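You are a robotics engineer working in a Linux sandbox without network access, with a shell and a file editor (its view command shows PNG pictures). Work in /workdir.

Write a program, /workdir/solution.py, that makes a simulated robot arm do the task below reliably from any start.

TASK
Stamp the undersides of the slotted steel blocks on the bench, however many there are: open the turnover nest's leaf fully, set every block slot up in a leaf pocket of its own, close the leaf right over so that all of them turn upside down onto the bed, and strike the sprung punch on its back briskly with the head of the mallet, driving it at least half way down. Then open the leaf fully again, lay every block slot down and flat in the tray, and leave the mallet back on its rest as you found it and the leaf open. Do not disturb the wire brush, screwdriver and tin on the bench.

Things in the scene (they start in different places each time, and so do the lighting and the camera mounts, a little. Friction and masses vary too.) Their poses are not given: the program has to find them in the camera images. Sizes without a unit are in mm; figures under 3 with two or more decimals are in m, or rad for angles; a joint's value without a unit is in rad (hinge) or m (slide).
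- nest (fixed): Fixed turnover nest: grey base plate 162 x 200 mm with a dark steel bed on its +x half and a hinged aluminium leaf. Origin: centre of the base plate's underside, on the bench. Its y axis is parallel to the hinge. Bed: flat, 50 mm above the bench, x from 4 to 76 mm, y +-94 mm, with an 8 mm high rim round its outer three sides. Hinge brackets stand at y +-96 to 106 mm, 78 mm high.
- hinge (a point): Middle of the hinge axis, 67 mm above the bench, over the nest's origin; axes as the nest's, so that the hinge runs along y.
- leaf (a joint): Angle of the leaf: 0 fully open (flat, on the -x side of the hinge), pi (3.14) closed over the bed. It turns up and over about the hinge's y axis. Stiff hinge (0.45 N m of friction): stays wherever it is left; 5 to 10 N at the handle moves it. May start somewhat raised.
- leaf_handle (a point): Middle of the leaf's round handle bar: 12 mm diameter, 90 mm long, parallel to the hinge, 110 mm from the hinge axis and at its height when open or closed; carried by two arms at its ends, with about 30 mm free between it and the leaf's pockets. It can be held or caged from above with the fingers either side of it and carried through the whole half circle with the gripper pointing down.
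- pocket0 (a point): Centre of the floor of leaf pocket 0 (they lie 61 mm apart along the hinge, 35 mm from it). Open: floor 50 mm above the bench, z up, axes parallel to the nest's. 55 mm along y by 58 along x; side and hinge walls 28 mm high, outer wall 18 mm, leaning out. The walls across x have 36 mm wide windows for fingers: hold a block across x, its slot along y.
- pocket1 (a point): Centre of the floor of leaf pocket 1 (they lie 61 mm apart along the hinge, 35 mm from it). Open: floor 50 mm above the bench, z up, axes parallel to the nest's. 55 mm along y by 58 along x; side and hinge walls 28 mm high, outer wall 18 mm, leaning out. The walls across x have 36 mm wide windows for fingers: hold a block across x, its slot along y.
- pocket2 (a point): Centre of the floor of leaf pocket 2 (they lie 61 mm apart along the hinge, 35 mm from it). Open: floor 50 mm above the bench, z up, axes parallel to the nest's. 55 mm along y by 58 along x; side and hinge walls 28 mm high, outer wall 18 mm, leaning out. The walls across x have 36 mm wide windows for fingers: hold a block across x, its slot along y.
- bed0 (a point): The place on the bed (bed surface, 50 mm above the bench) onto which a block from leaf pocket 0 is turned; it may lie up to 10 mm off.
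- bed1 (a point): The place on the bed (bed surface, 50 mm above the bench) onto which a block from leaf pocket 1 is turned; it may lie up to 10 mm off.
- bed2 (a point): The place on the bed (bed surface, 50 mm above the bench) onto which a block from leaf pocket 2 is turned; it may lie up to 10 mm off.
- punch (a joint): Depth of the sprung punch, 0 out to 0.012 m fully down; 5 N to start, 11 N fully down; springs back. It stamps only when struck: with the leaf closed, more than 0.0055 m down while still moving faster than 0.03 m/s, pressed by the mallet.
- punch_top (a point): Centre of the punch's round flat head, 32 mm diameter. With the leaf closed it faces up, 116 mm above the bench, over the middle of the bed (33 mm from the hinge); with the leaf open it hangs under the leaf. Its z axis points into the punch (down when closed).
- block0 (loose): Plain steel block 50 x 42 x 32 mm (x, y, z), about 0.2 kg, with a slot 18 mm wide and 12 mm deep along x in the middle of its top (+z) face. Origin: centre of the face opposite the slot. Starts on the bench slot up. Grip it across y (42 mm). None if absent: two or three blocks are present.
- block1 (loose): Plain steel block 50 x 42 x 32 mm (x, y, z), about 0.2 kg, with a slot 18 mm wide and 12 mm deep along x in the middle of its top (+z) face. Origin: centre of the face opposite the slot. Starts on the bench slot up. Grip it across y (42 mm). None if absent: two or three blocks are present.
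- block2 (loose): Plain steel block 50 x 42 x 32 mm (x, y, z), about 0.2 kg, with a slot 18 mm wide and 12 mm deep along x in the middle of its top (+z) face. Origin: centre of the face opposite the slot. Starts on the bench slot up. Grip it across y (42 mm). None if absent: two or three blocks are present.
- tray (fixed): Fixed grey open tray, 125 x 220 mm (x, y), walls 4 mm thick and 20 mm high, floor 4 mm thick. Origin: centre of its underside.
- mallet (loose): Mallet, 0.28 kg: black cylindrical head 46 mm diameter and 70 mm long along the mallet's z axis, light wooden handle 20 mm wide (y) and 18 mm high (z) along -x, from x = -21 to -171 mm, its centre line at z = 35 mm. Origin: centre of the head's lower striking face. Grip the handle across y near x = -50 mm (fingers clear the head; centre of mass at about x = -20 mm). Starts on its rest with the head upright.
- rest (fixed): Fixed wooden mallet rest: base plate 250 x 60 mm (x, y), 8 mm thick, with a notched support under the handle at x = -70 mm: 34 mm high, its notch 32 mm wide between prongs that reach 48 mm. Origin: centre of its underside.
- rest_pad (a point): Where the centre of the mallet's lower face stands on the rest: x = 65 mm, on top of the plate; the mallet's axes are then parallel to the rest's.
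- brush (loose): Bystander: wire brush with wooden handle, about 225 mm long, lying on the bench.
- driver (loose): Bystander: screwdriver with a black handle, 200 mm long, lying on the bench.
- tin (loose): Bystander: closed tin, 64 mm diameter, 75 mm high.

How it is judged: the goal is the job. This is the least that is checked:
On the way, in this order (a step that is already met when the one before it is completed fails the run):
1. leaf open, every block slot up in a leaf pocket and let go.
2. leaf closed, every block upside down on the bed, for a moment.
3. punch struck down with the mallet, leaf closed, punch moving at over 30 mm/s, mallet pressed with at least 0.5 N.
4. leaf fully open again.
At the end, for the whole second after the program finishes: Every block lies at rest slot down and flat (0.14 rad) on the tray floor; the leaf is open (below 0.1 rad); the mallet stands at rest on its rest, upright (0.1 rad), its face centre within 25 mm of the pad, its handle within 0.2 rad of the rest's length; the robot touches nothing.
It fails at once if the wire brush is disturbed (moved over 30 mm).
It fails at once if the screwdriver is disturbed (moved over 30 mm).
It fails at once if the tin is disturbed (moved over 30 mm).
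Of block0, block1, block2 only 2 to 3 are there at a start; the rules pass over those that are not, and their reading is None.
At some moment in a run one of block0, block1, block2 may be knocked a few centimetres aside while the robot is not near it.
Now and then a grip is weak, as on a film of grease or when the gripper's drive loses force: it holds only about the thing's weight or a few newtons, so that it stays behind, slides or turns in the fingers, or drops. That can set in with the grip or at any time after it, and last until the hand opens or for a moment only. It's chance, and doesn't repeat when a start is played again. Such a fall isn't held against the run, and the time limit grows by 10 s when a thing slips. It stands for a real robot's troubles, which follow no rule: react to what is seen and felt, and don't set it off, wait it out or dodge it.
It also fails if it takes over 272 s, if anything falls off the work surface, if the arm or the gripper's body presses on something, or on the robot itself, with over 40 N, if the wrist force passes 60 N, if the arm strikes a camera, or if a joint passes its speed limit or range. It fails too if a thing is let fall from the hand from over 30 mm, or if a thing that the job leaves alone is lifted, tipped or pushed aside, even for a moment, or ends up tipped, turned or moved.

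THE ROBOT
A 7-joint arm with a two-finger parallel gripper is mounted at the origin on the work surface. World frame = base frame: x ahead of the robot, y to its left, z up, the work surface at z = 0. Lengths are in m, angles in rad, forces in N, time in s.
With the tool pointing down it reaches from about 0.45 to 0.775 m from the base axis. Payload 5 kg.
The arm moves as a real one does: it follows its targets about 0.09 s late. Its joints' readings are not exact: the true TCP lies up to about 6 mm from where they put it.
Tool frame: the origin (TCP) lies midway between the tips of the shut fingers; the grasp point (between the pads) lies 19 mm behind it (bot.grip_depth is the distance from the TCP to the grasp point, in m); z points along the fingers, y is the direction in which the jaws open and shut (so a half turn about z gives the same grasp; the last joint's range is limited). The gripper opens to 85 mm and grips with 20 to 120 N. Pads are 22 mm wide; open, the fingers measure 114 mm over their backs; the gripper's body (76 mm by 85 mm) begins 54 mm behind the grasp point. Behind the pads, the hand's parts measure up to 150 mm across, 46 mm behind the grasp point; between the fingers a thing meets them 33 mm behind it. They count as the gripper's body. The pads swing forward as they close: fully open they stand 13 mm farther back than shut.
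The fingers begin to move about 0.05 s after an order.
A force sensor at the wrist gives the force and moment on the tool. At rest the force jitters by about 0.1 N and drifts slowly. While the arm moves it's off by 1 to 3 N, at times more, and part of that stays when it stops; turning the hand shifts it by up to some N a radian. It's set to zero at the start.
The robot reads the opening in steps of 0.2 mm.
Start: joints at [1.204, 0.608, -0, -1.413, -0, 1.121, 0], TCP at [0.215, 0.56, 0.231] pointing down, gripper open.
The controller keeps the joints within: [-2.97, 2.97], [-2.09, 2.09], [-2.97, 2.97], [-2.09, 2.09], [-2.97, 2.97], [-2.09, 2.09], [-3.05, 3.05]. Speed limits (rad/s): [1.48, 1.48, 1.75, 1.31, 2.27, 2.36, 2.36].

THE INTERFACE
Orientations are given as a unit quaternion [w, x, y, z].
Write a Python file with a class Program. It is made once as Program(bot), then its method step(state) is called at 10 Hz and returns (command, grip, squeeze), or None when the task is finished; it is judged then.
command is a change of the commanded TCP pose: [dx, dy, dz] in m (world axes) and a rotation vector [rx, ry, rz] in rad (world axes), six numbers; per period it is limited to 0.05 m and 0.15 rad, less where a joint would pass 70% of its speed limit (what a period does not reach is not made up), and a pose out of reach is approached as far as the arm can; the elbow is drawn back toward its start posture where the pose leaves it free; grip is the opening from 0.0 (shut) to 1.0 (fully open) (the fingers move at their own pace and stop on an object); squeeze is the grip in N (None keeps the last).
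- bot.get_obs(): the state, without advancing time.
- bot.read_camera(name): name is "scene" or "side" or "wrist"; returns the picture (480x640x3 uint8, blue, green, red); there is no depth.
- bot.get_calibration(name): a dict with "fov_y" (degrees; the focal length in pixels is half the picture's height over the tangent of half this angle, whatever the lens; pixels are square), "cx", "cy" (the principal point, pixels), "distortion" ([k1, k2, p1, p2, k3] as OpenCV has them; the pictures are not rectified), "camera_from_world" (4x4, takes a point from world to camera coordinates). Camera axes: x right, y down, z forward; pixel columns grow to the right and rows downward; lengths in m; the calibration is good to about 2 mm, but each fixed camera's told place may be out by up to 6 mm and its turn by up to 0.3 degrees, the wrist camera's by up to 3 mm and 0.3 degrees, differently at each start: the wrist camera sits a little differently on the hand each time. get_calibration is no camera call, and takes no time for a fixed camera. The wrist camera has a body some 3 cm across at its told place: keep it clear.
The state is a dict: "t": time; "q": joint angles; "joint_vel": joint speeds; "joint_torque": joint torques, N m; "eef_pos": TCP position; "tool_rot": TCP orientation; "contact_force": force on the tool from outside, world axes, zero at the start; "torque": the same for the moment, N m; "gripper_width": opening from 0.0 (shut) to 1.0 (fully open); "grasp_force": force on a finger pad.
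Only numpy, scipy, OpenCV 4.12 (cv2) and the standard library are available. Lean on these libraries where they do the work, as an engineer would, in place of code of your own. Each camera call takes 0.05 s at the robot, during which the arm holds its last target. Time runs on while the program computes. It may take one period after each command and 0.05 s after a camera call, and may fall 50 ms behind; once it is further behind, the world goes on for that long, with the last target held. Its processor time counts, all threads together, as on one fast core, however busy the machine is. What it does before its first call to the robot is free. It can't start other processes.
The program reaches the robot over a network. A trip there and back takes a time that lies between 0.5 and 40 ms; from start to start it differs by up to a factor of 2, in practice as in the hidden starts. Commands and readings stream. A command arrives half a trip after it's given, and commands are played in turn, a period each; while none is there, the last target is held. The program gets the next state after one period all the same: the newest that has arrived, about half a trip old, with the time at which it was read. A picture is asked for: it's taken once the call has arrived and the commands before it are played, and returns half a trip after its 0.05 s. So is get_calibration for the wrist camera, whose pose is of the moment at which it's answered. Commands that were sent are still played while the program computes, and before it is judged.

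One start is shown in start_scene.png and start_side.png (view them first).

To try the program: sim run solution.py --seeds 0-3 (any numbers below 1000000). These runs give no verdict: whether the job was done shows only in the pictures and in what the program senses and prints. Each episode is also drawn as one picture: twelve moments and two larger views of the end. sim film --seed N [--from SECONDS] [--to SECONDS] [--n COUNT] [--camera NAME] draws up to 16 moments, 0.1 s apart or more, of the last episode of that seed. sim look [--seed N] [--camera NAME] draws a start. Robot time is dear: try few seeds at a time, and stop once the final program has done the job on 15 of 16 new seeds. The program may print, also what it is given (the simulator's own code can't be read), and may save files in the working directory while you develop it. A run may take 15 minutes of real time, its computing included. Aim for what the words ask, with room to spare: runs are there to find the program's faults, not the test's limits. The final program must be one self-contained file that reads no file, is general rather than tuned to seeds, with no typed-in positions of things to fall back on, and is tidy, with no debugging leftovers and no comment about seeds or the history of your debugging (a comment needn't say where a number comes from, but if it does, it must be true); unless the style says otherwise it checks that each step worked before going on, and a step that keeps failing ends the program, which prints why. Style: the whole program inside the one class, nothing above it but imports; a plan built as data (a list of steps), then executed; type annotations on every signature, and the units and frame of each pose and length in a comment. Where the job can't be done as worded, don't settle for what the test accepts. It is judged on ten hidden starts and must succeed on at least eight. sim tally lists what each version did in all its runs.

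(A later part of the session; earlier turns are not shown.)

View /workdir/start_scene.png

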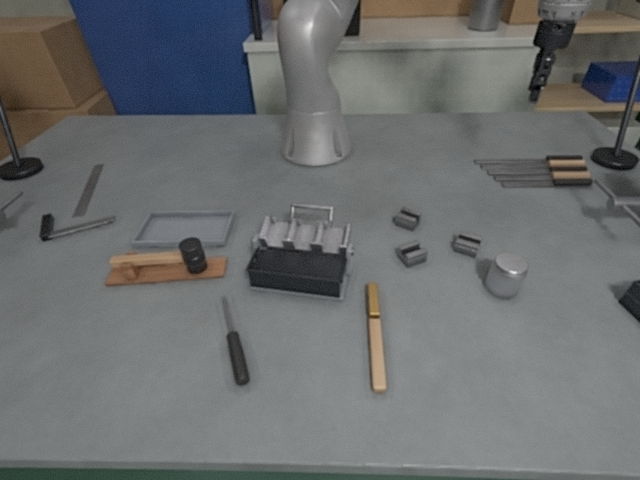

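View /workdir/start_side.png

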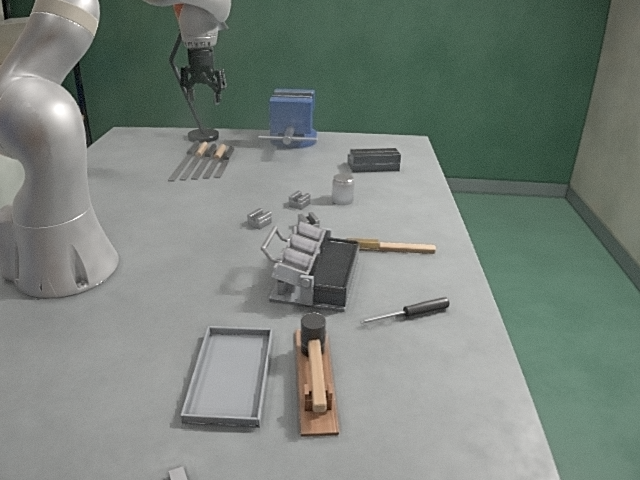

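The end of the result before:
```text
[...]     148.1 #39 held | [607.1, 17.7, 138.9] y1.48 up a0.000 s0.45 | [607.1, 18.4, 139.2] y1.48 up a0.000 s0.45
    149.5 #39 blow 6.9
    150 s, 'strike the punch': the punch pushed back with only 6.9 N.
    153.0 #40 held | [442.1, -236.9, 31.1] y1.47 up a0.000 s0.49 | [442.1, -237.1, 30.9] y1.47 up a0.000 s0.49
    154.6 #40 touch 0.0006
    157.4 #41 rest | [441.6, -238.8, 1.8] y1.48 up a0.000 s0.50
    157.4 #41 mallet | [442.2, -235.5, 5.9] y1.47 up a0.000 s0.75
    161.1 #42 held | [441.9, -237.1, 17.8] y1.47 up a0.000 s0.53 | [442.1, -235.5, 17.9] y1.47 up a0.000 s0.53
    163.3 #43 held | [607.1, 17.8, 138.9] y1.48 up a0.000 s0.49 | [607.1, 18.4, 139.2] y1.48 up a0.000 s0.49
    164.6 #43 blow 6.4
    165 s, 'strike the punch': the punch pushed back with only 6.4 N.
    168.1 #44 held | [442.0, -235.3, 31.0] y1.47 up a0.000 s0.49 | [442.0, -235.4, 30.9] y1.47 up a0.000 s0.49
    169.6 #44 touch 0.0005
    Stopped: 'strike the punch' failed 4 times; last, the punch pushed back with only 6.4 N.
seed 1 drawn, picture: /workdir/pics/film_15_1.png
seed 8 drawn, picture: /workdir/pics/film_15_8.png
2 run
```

```bash
cd /workdir; python3 lg.py 7561 115.7 117.9; echo; python3 lg.py 7561 104 106.5; echo;  python3 lg.py 49496 21.3 24.8; echo; python3 lg.py 49496 34.6 38.2; python3 - <<'E'
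import pickle,numpy as np
for k in ('7561','49496'):
    shots,log,notes=pickle.load(open(f'data/r_{k}.pkl','rb'))
    print([(round(s['t'],1),np.round(s['contact_force']).tolist()) for s,*_ in log if np.linalg.norm(s['contact_force'])>22])
E
python3 ov.py 7561 21,22,26,29
```

View /workdir/pics/t.png

```text
115.72 [606.1  -7.7 157.1] [605.8  -0.4 157.3] F [ 0.5  1.9 -2.8] M [ 1.5  1.3 -2.1] w18.6 g97.5
115.83 [605.8  -1.  157.2] [605.8  -0.4 157.3] F [ 0.3  1.7 -2.3] M [ 3.1 -0.8  1.2] w18.6 g97.5
115.92 [605.7  -0.4 157.2] [605.8  -0.2 157.2] F [ 0.4  0.4 -2.5] M [-9.9  0.9  0.3] w18.6 g97.5
116.25 [605.7  -0.3 157.2] [605.8  -0.1 157.2] F [ 0.3  0.3 -2.5] M [-9.6 -0.8  0.1] w18.6 g97.5
116.35 [605.7  -0.2 157.2] [605.8   0.1 157.2] F [ 0.2  0.  -2.7] M [-9.   0.3 -0.9] w18.6 g97.5
116.45 [605.7  -0.1 157.2] [605.8   0.1 157.2] F [ 0.2  0.  -2.8] M [-11.3   0.3   0.5] w18.6 g97.5
116.55 [605.7  -0.  157.1] [605.8   0.1 157.2] F [ 0.2  0.1 -2.8] M [-11.9  -0.1  -0.5] w18.6 g97.5
116.65 [605.7   0.  157.1] [605.8   0.1 151.2] F [ 0.3  0.6 -2.9] M [-12.   -0.8   0.7] w18.6 g97.5
116.75 [605.9   0.  155.7] [605.8   0.1 140.2] F [ 0.8 -0.1 -1.2] M [-9.3 -1.   0.6] w18.6 g97.5
116.85 [605.9   0.  149. ] [605.8   0.1 127.7] F [ 0.3  0.6 -1.2] M [-10.1  -2.1  -0.5] w18.6 g97.5
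116.95 [605.9   0.  138.1] [605.8   0.1 127.7] F [ 0.1  0.1 -2.2] M [-10.8  -0.7  -0.8] w18.6 g97.5
117.05 [605.7  -0.1 129. ] [605.8   0.1 127.7] F [ 0.9 -1.4  2. ] M [-26.2 -23.8  -1.2] w18.6 g98.2
117.15 [605.8  -0.1 127.9] [605.8   0.1 127.7] F [-0.8 -1.3  3.9] M [-23.6  19.2   3.3] w18.6 g98.4
117.25 [605.8  -0.1 127.8] [605.8   0.1 127.7] F [-0.9 -1.1  3.9] M [-23.7  30.9   6.9] w18.6 g98.4
117.35 [605.8  -0.1 127.9] [605.8   0.1 132.6] F [-1.  -1.2  4.1] M [-23.8  29.9   4.4] w18.6 g98.4
117.45 [605.8  -0.1 129.1] [605.8   0.1 142.4] F [-0.8 -0.9  1.9] M [-23.2  15.6   2.7] w18.6 g98.4
117.55 [605.7  -0.  134.6] [605.8   0.1 152.3] F [ 0. -0. -4.] M [-10.9   1.2  -0.7] w18.6 g97.7
117.65 [605.7   0.  143.8] [605.8   0.1 157.2] F [ 0.3  0.3 -2.3] M [-12.3  -0.5  -0.2] w18.6 g97.7
117.75 [605.9   0.  152.5] [605.8   0.1 157.2] F [ 0.6  0.1 -1.7] M [-8.3  0.7 -0.4] w18.6 g97.7
117.85 [605.9   0.  156.7] [605.8   0.1 157.2] F [ 0.7  0.1 -2.1] M [-10.9  -0.3  -0.3] w18.6 g97.7

104.06 [ 617.6 -286.4   27.6] [ 617.7 -286.5   25.5] F [ 1.   0.8 -0.1] M [ 0.9  0.8 -0.6] w40.0 g0.0
104.16 [ 617.6 -286.4   25.7] [ 617.7 -286.5   25.5] F [ 0.1  0.2 -0.3] M [ 0.2 -0.8  0.4] w40.0 g0.0
104.26 [ 617.7 -286.5   25.5] [ 617.7 -286.5   25.5] F [0.1 0.5 0.2] M [ 1.1 -2.   0.8] w40.0 g0.0
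104.36 [ 617.7 -286.5   25.5] [ 617.7 -286.5   25.5] F [0.5 0.2 0.1] M [ 1.1 -0.6 -0.5] w35.3 g0.0
104.46 [ 617.7 -286.5   25.5] [ 617.7 -286.5   25.5] F [0.5 0.2 0.3] M [-0.6 -1.4  1. ] w23.3 g0.0
104.56 [ 617.8 -286.5   25.6] [ 617.7 -286.5   25.5] F [ 1.8 -0.2  0.2] M [ -6.5 -29.8  -0.9] w21.2 g0.7
104.66 [ 617.9 -286.5   25.6] [ 617.7 -286.5   25.5] F [0.2 0.2 1.8] M [-9.2 -9.4  4.6] w19.6 g20.0
104.76 [ 617.9 -286.5   25.6] [ 617.7 -286.5   25.5] F [ 1.2 -0.3  1.8] M [ -7.4 -26.3   2.8] w19.6 g20.0
104.86 [ 617.9 -286.5   25.7] [ 617.7 -286.5   25.5] F [1.2 0.  2.4] M [ -4.6 -20.1 -11.2] w18.8 g81.5
104.96 [ 617.8 -286.5   25.6] [ 617.7 -286.5   25.5] F [1.7 0.  0.8] M [ -7.8 -30.2  -7.4] w19.6 g27.2
105.06 [ 617.8 -286.5   25.6] [ 617.7 -286.5   26.8] F [ 1.5 -0.2  0.9] M [ -8.1 -27.6  -6.1] w19.6 g24.2
105.16 [ 617.7 -286.4   25.8] [ 617.7 -286.5   29.5] F [ 1.   0.4 -2. ] M [  1.2 -13.5  -4.4] w19.6 g23.9
105.26 [ 617.6 -286.4   27.3] [ 617.7 -286.5   33.5] F [ 1.2  0.7 -2.5] M [  3.2 -14.9  -5.7] w19.6 g23.1
105.36 [ 617.6 -286.4   30.2] [ 617.7 -286.5   36.2] F [ 1.   0.7 -1.4] M [ -0.1 -11.5  -3.3] w19.6 g21.3
105.46 [ 617.7 -286.5   33.7] [ 617.7 -286.5   37.5] F [ 0.1  0.1 -1.4] M [-2.4 -2.7 -0.2] w19.6 g18.6
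105.56 [ 617.7 -286.5   36.2] [ 617.7 -286.5   37.5] F [ 0.5  0.4 -1.4] M [ 3.1 -4.9 -1.3] w19.4 g22.1
105.66 [ 617.7 -286.4   37.3] [ 617.7 -286.5   37.5] F [ 0.4  0.7 -1.6] M [ 3.2 -3.4 -0.7] w19.4 g23.6
105.76 [ 617.7 -286.4   37.4] [ 617.8 -285.6   38.1] F [ 0.3  0.6 -2. ] M [ 2.2 -9.3 -3.2] w19.4 g23.7
106.08 [ 617.7 -286.1   37.6] [ 617.9 -284.8   38.8] F [ 0.1 -0.2 -2. ] M [-16.8  -1.4  -0. ] w19.4 g23.6
106.17 [ 617.8 -285.4   38.2] [ 618.1 -283.9   39.4] F [ 0.  -0.7 -1.1] M [-13.3   2.6  -0. ] w19.4 g23.6
106.28 [ 617.9 -284.7   38.9] [ 618.1 -283.9   39.2] F [-0.3 -0.3 -1.7] M [-22.1   9.1   3.1] w19.4 g23.6
106.38 [ 617.9 -284.2   39.3] [ 618.1 -283.9   38.7] F [-0.2 -0.8 -1.5] M [-21.6  11.6   4.6] w19.4 g23.6
106.47 [ 618.  -284.1   39.1] [ 618.1 -283.9   37.9] F [-0.8 -1.  -0.9] M [-25.8  14.9   3.6] w19.4 g23.6

21.33 [445.2 244.6   9. ] [445.2 244.6   9. ] F [ 0.4  0.1 -0.2] M [ 0.5  0.1 -1.5] w49.6 g0.0
21.43 [445.2 244.6   9. ] [445.2 244.6   9. ] F [ 0.3 -0.1 -0. ] M [0.7 0.9 1.6] w45.5 g0.0
21.53 [445.2 244.7   9. ] [445.2 244.6   9. ] F [ 0.1 -0.1 -0.2] M [ 0.3 -1.  -1.1] w43.3 g0.0
21.63 [445.2 244.7   9. ] [445.2 244.6   9. ] F [-2.4 -1.7  8.8] M [-24.2  53.1  10.2] w41.4 g19.2
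21.73 [445.2 244.7   9.1] [445.2 244.6   9. ] F [-0.6 -0.7  4.2] M [-11.5  13.1   7.2] w41.4 g20.0
21.83 [445.2 244.7   9.1] [445.2 244.6   9. ] F [-0.7 -0.8  4.4] M [-13.2  12.6   5.4] w41.4 g21.7
21.93 [445.2 244.7   9.1] [445.2 244.6  10.3] F [-0.7 -0.7  4.4] M [-13.5  13.    4.8] w41.4 g21.7
22.03 [445.2 244.6   9.3] [445.2 244.6  13. ] F [ 0.4 -0.  -2.2] M [ 1.7 -5.1  2.9] w41.4 g22.5
22.13 [445.1 244.6  10.7] [445.2 244.6  17. ] F [-0.1 -0.  -2.4] M [-1.6 -3.7 -0.6] w41.4 g22.5
22.23 [445.1 244.6  13.4] [445.2 244.6  19.7] F [-0.4  0.3 -2.2] M [-1.2 -2.9 -1.5] w41.4 g22.5
22.33 [445.1 244.6  16.9] [445.2 244.6  21. ] F [ 0.1  0.3 -1.9] M [0.8 2.5 1.1] w41.2 g22.5
22.43 [445.1 244.6  19.5] [445.2 244.6  21. ] F [ 0.3  0.7 -2. ] M [-1.9  1.3 -1.5] w41.2 g22.5
22.53 [445.2 244.6  20.8] [445.2 244.6  21. ] F [-0.1  0.6 -2. ] M [1.1 3.5 0.7] w41.2 g22.5
22.63 [445.1 244.6  20.9] [445.3 244.5  22.2] F [ 0.6  0.5 -2.2] M [ 1.1 -1.5  0.6] w41.2 g22.5
23.04 [445.1 244.6  21.2] [445.5 244.4  23.5] F [ 0.2  0.3 -2.9] M [2.7 4.7 1.6] w41.2 g22.5
23.14 [445.3 244.4  22.3] [445.7 244.2  24.8] F [ 0.   0.5 -1.7] M [ 1.3  7.4 -1.5] w41.2 g22.5
23.24 [445.5 244.3  23.6] [445.7 244.2  24.6] F [-0.1  0.3 -1.6] M [2.8 4.9 1.3] w41.2 g22.5
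23.34 [445.7 244.3  24.6] [445.7 244.2  24. ] F [ 0.   0.3 -1.8] M [ 3.6  4.4 -2.2] w41.2 g22.5
23.44 [445.7 244.3  24.5] [445.7 244.2  23.3] F [-1.   0.6  1.9] M [ 6.3 22.  -0.5] w41.2 g22.9
23.54 [445.7 244.3  24. ] [445.7 244.2  22.5] F [-0.8  0.   2. ] M [ 4.8 18.   0.9] w41.2 g23.5
23.64 [445.7 244.3  23.3] [445.7 244.2  21.7] F [-0.8  0.2  1.9] M [ 4.7 15.5  0.6] w41.2 g24.3
23.74 [445.7 244.3  22.5] [445.7 244.2  20.9] F [-0.7  0.4  2.4] M [ 4.8 17.4 -0.8] w41.2 g25.1
23.84 [445.7 244.3  21.7] [445.7 244.2  20.1] F [-0.6  0.1  2.3] M [ 1.5 17.4  1.9] w41.2 g25.9
23.94 [445.7 244.3  20.9] [445.7 244.2  19.3] F [-0.6  0.1  2.4] M [ 2.  14.9 -1.3] w41.2 g26.8
24.04 [445.7 244.3  20.1] [445.7 244.2  18.5] F [-0.5  0.1  2.1] M [ 2.1 13.8  1.3] w41.2 g27.6
24.14 [445.7 244.3  19.4] [445.7 244.2  17.8] F [-0.4  0.1  2.6] M [ 2.7 13.5  1.1] w41.2 g28.5
24.24 [445.7 244.3  18.6] [445.7 244.2  17. ] F [-0.6  0.2  2.3] M [ 3.1 15.  -1.5] w41.2 g29.3
24.34 [445.7 244.3  17.8] [445.7 244.2  16.2] F [-0.6  0.2  2.7] M [ 0.7 13.7 -1. ] w41.2 g30.1
24.44 [445.7 244.3  17. ] [445.7 244.2  15.4] F [-0.3  0.4  2.5] M [ 4.7 12.1  0.3] w41.2 g30.9
24.54 [445.7 244.3  16.2] [445.7 244.2  16.2] F [-0.6  0.2  2.9] M [ 3.8 13.5  0.8] w41.2 g31.8
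24.64 [445.7 244.2  15.8] [445.7 244.2  16.2] F [ 0.3  0.5 -0.8] M [ 9.4 -4.7 -1.6] w41.2 g31.9
24.74 [445.7 244.2  16.1] [445.7 244.2  16.2] F [0.4 0.2 0. ] M [ 2.4 -0.7  1.2] w44.7 g0.0

34.60 [445.9 244.4   9.1] [445.9 244.4   9.1] F [0.1 0.6 0.2] M [-1.4  0.2 -1.8] w45.5 g0.0
34.70 [445.9 244.4   9.1] [445.9 244.4   9.1] F [-0.1  0.5  0.2] M [-1.2  2.4  2.4] w43.3 g0.0
34.80 [445.9 244.4   9.1] [445.9 244.4   9.1] F [-2.6 -1.1 10.6] M [-36.2  86.8   2.2] w41.4 g19.0
34.90 [445.9 244.4   9.2] [445.9 244.4   9.1] F [-1.2 -0.3  4.9] M [-12.5  38.6   1.5] w41.4 g19.9
35.00 [445.9 244.4   9.2] [445.9 244.4   9.1] F [-1.1 -0.3  5.8] M [-13.   41.8   1.8] w41.4 g21.5
35.10 [445.9 244.4   9.2] [445.9 244.4  10.4] F [-1.  -0.5  5.5] M [-11.4  40.9   1.8] w41.4 g21.5
35.20 [445.8 244.4   9.4] [445.9 244.4  13.1] F [-0.1  0.5 -2. ] M [1.8 5.6 1.3] w41.4 g22.5
35.30 [445.8 244.4  10.8] [445.9 244.4  17.1] F [ 0.1  0.2 -1.9] M [-0.3  6.2  1.7] w41.4 g22.5
35.40 [445.8 244.4  13.5] [445.9 244.4  19.7] F [-0.1  0.1 -1.9] M [0.5 5.4 0.9] w41.4 g22.5
35.50 [445.9 244.4  17.1] [445.9 244.4  21.1] F [ 0.4  0.3 -1.9] M [ 0.3  5.4 -1. ] w41.2 g22.5
35.60 [445.9 244.4  19.6] [445.9 244.4  21.1] F [ 0.2 -0.  -2. ] M [-0.2  4.4  1.5] w41.2 g22.5
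35.70 [445.9 244.4  20.9] [445.9 244.4  21.1] F [ 0.   0.3 -2.2] M [-2.1  6.3 -0.1] w41.2 g22.5
35.80 [445.9 244.4  21.1] [446.  244.   21.6] F [-0.   0.1 -2.1] M [ 2.6  2.6 -0.2] w41.2 g22.5
36.22 [445.9 244.4  21.2] [446.1 243.7  22.2] F [ 0.3  0.5 -2.1] M [ 4.   2.5 -0.3] w41.2 g22.5
36.32 [446.  244.   21.7] [446.2 243.3  22.8] F [ 0.   0.2 -1.9] M [2.8 2.3 0.4] w41.2 g22.5
36.42 [446.1 243.6  22.3] [446.2 243.3  22.5] F [ 0.1  0.6 -2. ] M [ 4.7  4.9 -1.2] w41.2 g22.5
36.52 [446.2 243.3  22.7] [446.2 243.3  22. ] F [ 0.   0.  -1.8] M [ 4.2  4.8 -2.5] w41.2 g22.5
36.62 [446.2 243.3  22.5] [446.2 243.3  21.2] F [-0.4 -0.2  1.9] M [-1.6 16.2  0.5] w41.2 g23.0
36.72 [446.2 243.3  22. ] [446.2 243.3  20.4] F [-0.6  0.2  2.1] M [ 1.4 15.  -0.1] w41.2 g23.5
36.82 [446.2 243.3  21.2] [446.2 243.3  19.6] F [-0.1  0.1  1.6] M [-0.5 12.7  1.1] w41.2 g24.2
36.92 [446.2 243.3  20.5] [446.2 243.3  18.8] F [-0.3  0.2  2.5] M [-0.  15.9 -0.4] w41.2 g25.0
37.02 [446.2 243.3  19.7] [446.2 243.3  18.1] F [-0.2  0.   2.4] M [-1.9 13.7  0.4] w41.2 g25.7
37.12 [446.2 243.3  18.9] [446.2 243.3  17.3] F [-0.2  0.   2.2] M [ 0.1 12.  -0.8] w41.2 g26.5
37.22 [446.2 243.3  18.1] [446.2 243.3  16.5] F [ 0.  -0.3  2.6] M [-1.3 10.8  0.1] w41.2 g27.2
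37.32 [446.2 243.3  17.3] [446.2 243.3  15.7] F [ 0.1 -0.3  2.3] M [ 3.  11.4 -1.7] w41.2 g28.0
37.42 [446.2 243.3  16.5] [446.2 243.3  14.9] F [-0.1  0.5  2. ] M [ 0.1 11.  -1.8] w41.2 g28.7
37.52 [446.3 243.3  15.8] [446.2 243.3  14.1] F [ 0.2 -0.2  2.2] M [ 0.6  8.8 -0.9] w41.2 g29.5
37.62 [446.3 243.3  15. ] [446.2 243.3  13.3] F [ 0.  -0.3  2.5] M [ 0.3 11.4 -1.2] w41.2 g30.3
37.72 [446.3 243.3  14.2] [446.2 243.3  12.6] F [0.3 0.3 2.3] M [ 0.7  8.5 -0.4] w41.2 g31.1
37.82 [446.3 243.3  13.4] [446.2 243.3  12. ] F [-0.2  0.3  2.5] M [ 0.3  5.4 -3. ] w41.2 g32.0
37.92 [446.3 243.3  12.7] [446.2 243.3  11.8] F [-0.  -0.   2.7] M [-0.7  4.7 -1.1] w41.2 g32.8
38.02 [446.3 243.3  12.2] [446.2 243.3  12.2] F [ 0.1 -0.2  2.9] M [-2.3  1.3 -2.1] w41.2 g33.4
38.12 [446.3 243.3  12. ] [446.2 243.3  12.2] F [0.8 0.1 0.6] M [-1.2 -4.3 -1.7] w41.2 g33.3
[(15.3, [-3.0, 1.0, 23.0]), (27.5, [-8.0, -0.0, 29.0]), (27.6, [-8.0, -1.0, 24.0]), (64.1, [-15.0, -2.0, 28.0]), (64.2, [-18.0, -2.0, 28.0]), (71.7, [-7.0, -2.0, 29.0]), (71.8, [-8.0, -2.0, 28.0])]
[(15.0, [-7.0, 0.0, 36.0]), (15.1, [-6.0, -0.0, 28.0]), (74.7, [-22.0, 2.0, 14.0]), (74.8, [-20.0, 1.0, 19.0]), (74.9, [-17.0, 2.0, 17.0]), (78.3, [-17.0, 0.0, 33.0]), (78.4, [-17.0, -0.0, 23.0]), (86.1, [-9.0, -4.0, 31.0]), (86.2, [-11.0, -4.0, 38.0]), (106.9, [-13.0, -0.0, 26.0]), (107.0, [-11.0, -0.0, 21.0]), (124.2, [-8.0, 7.0, 38.0]), (124.3, [-9.0, 8.0, 36.0]), (154.5, [-8.0, 8.0, 41.0]), (154.6, [-9.0, 8.0, 38.0]), (169.5, [-8.0, 7.0, 39.0]), (169.6, [-9.0, 7.0, 36.0])]
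```

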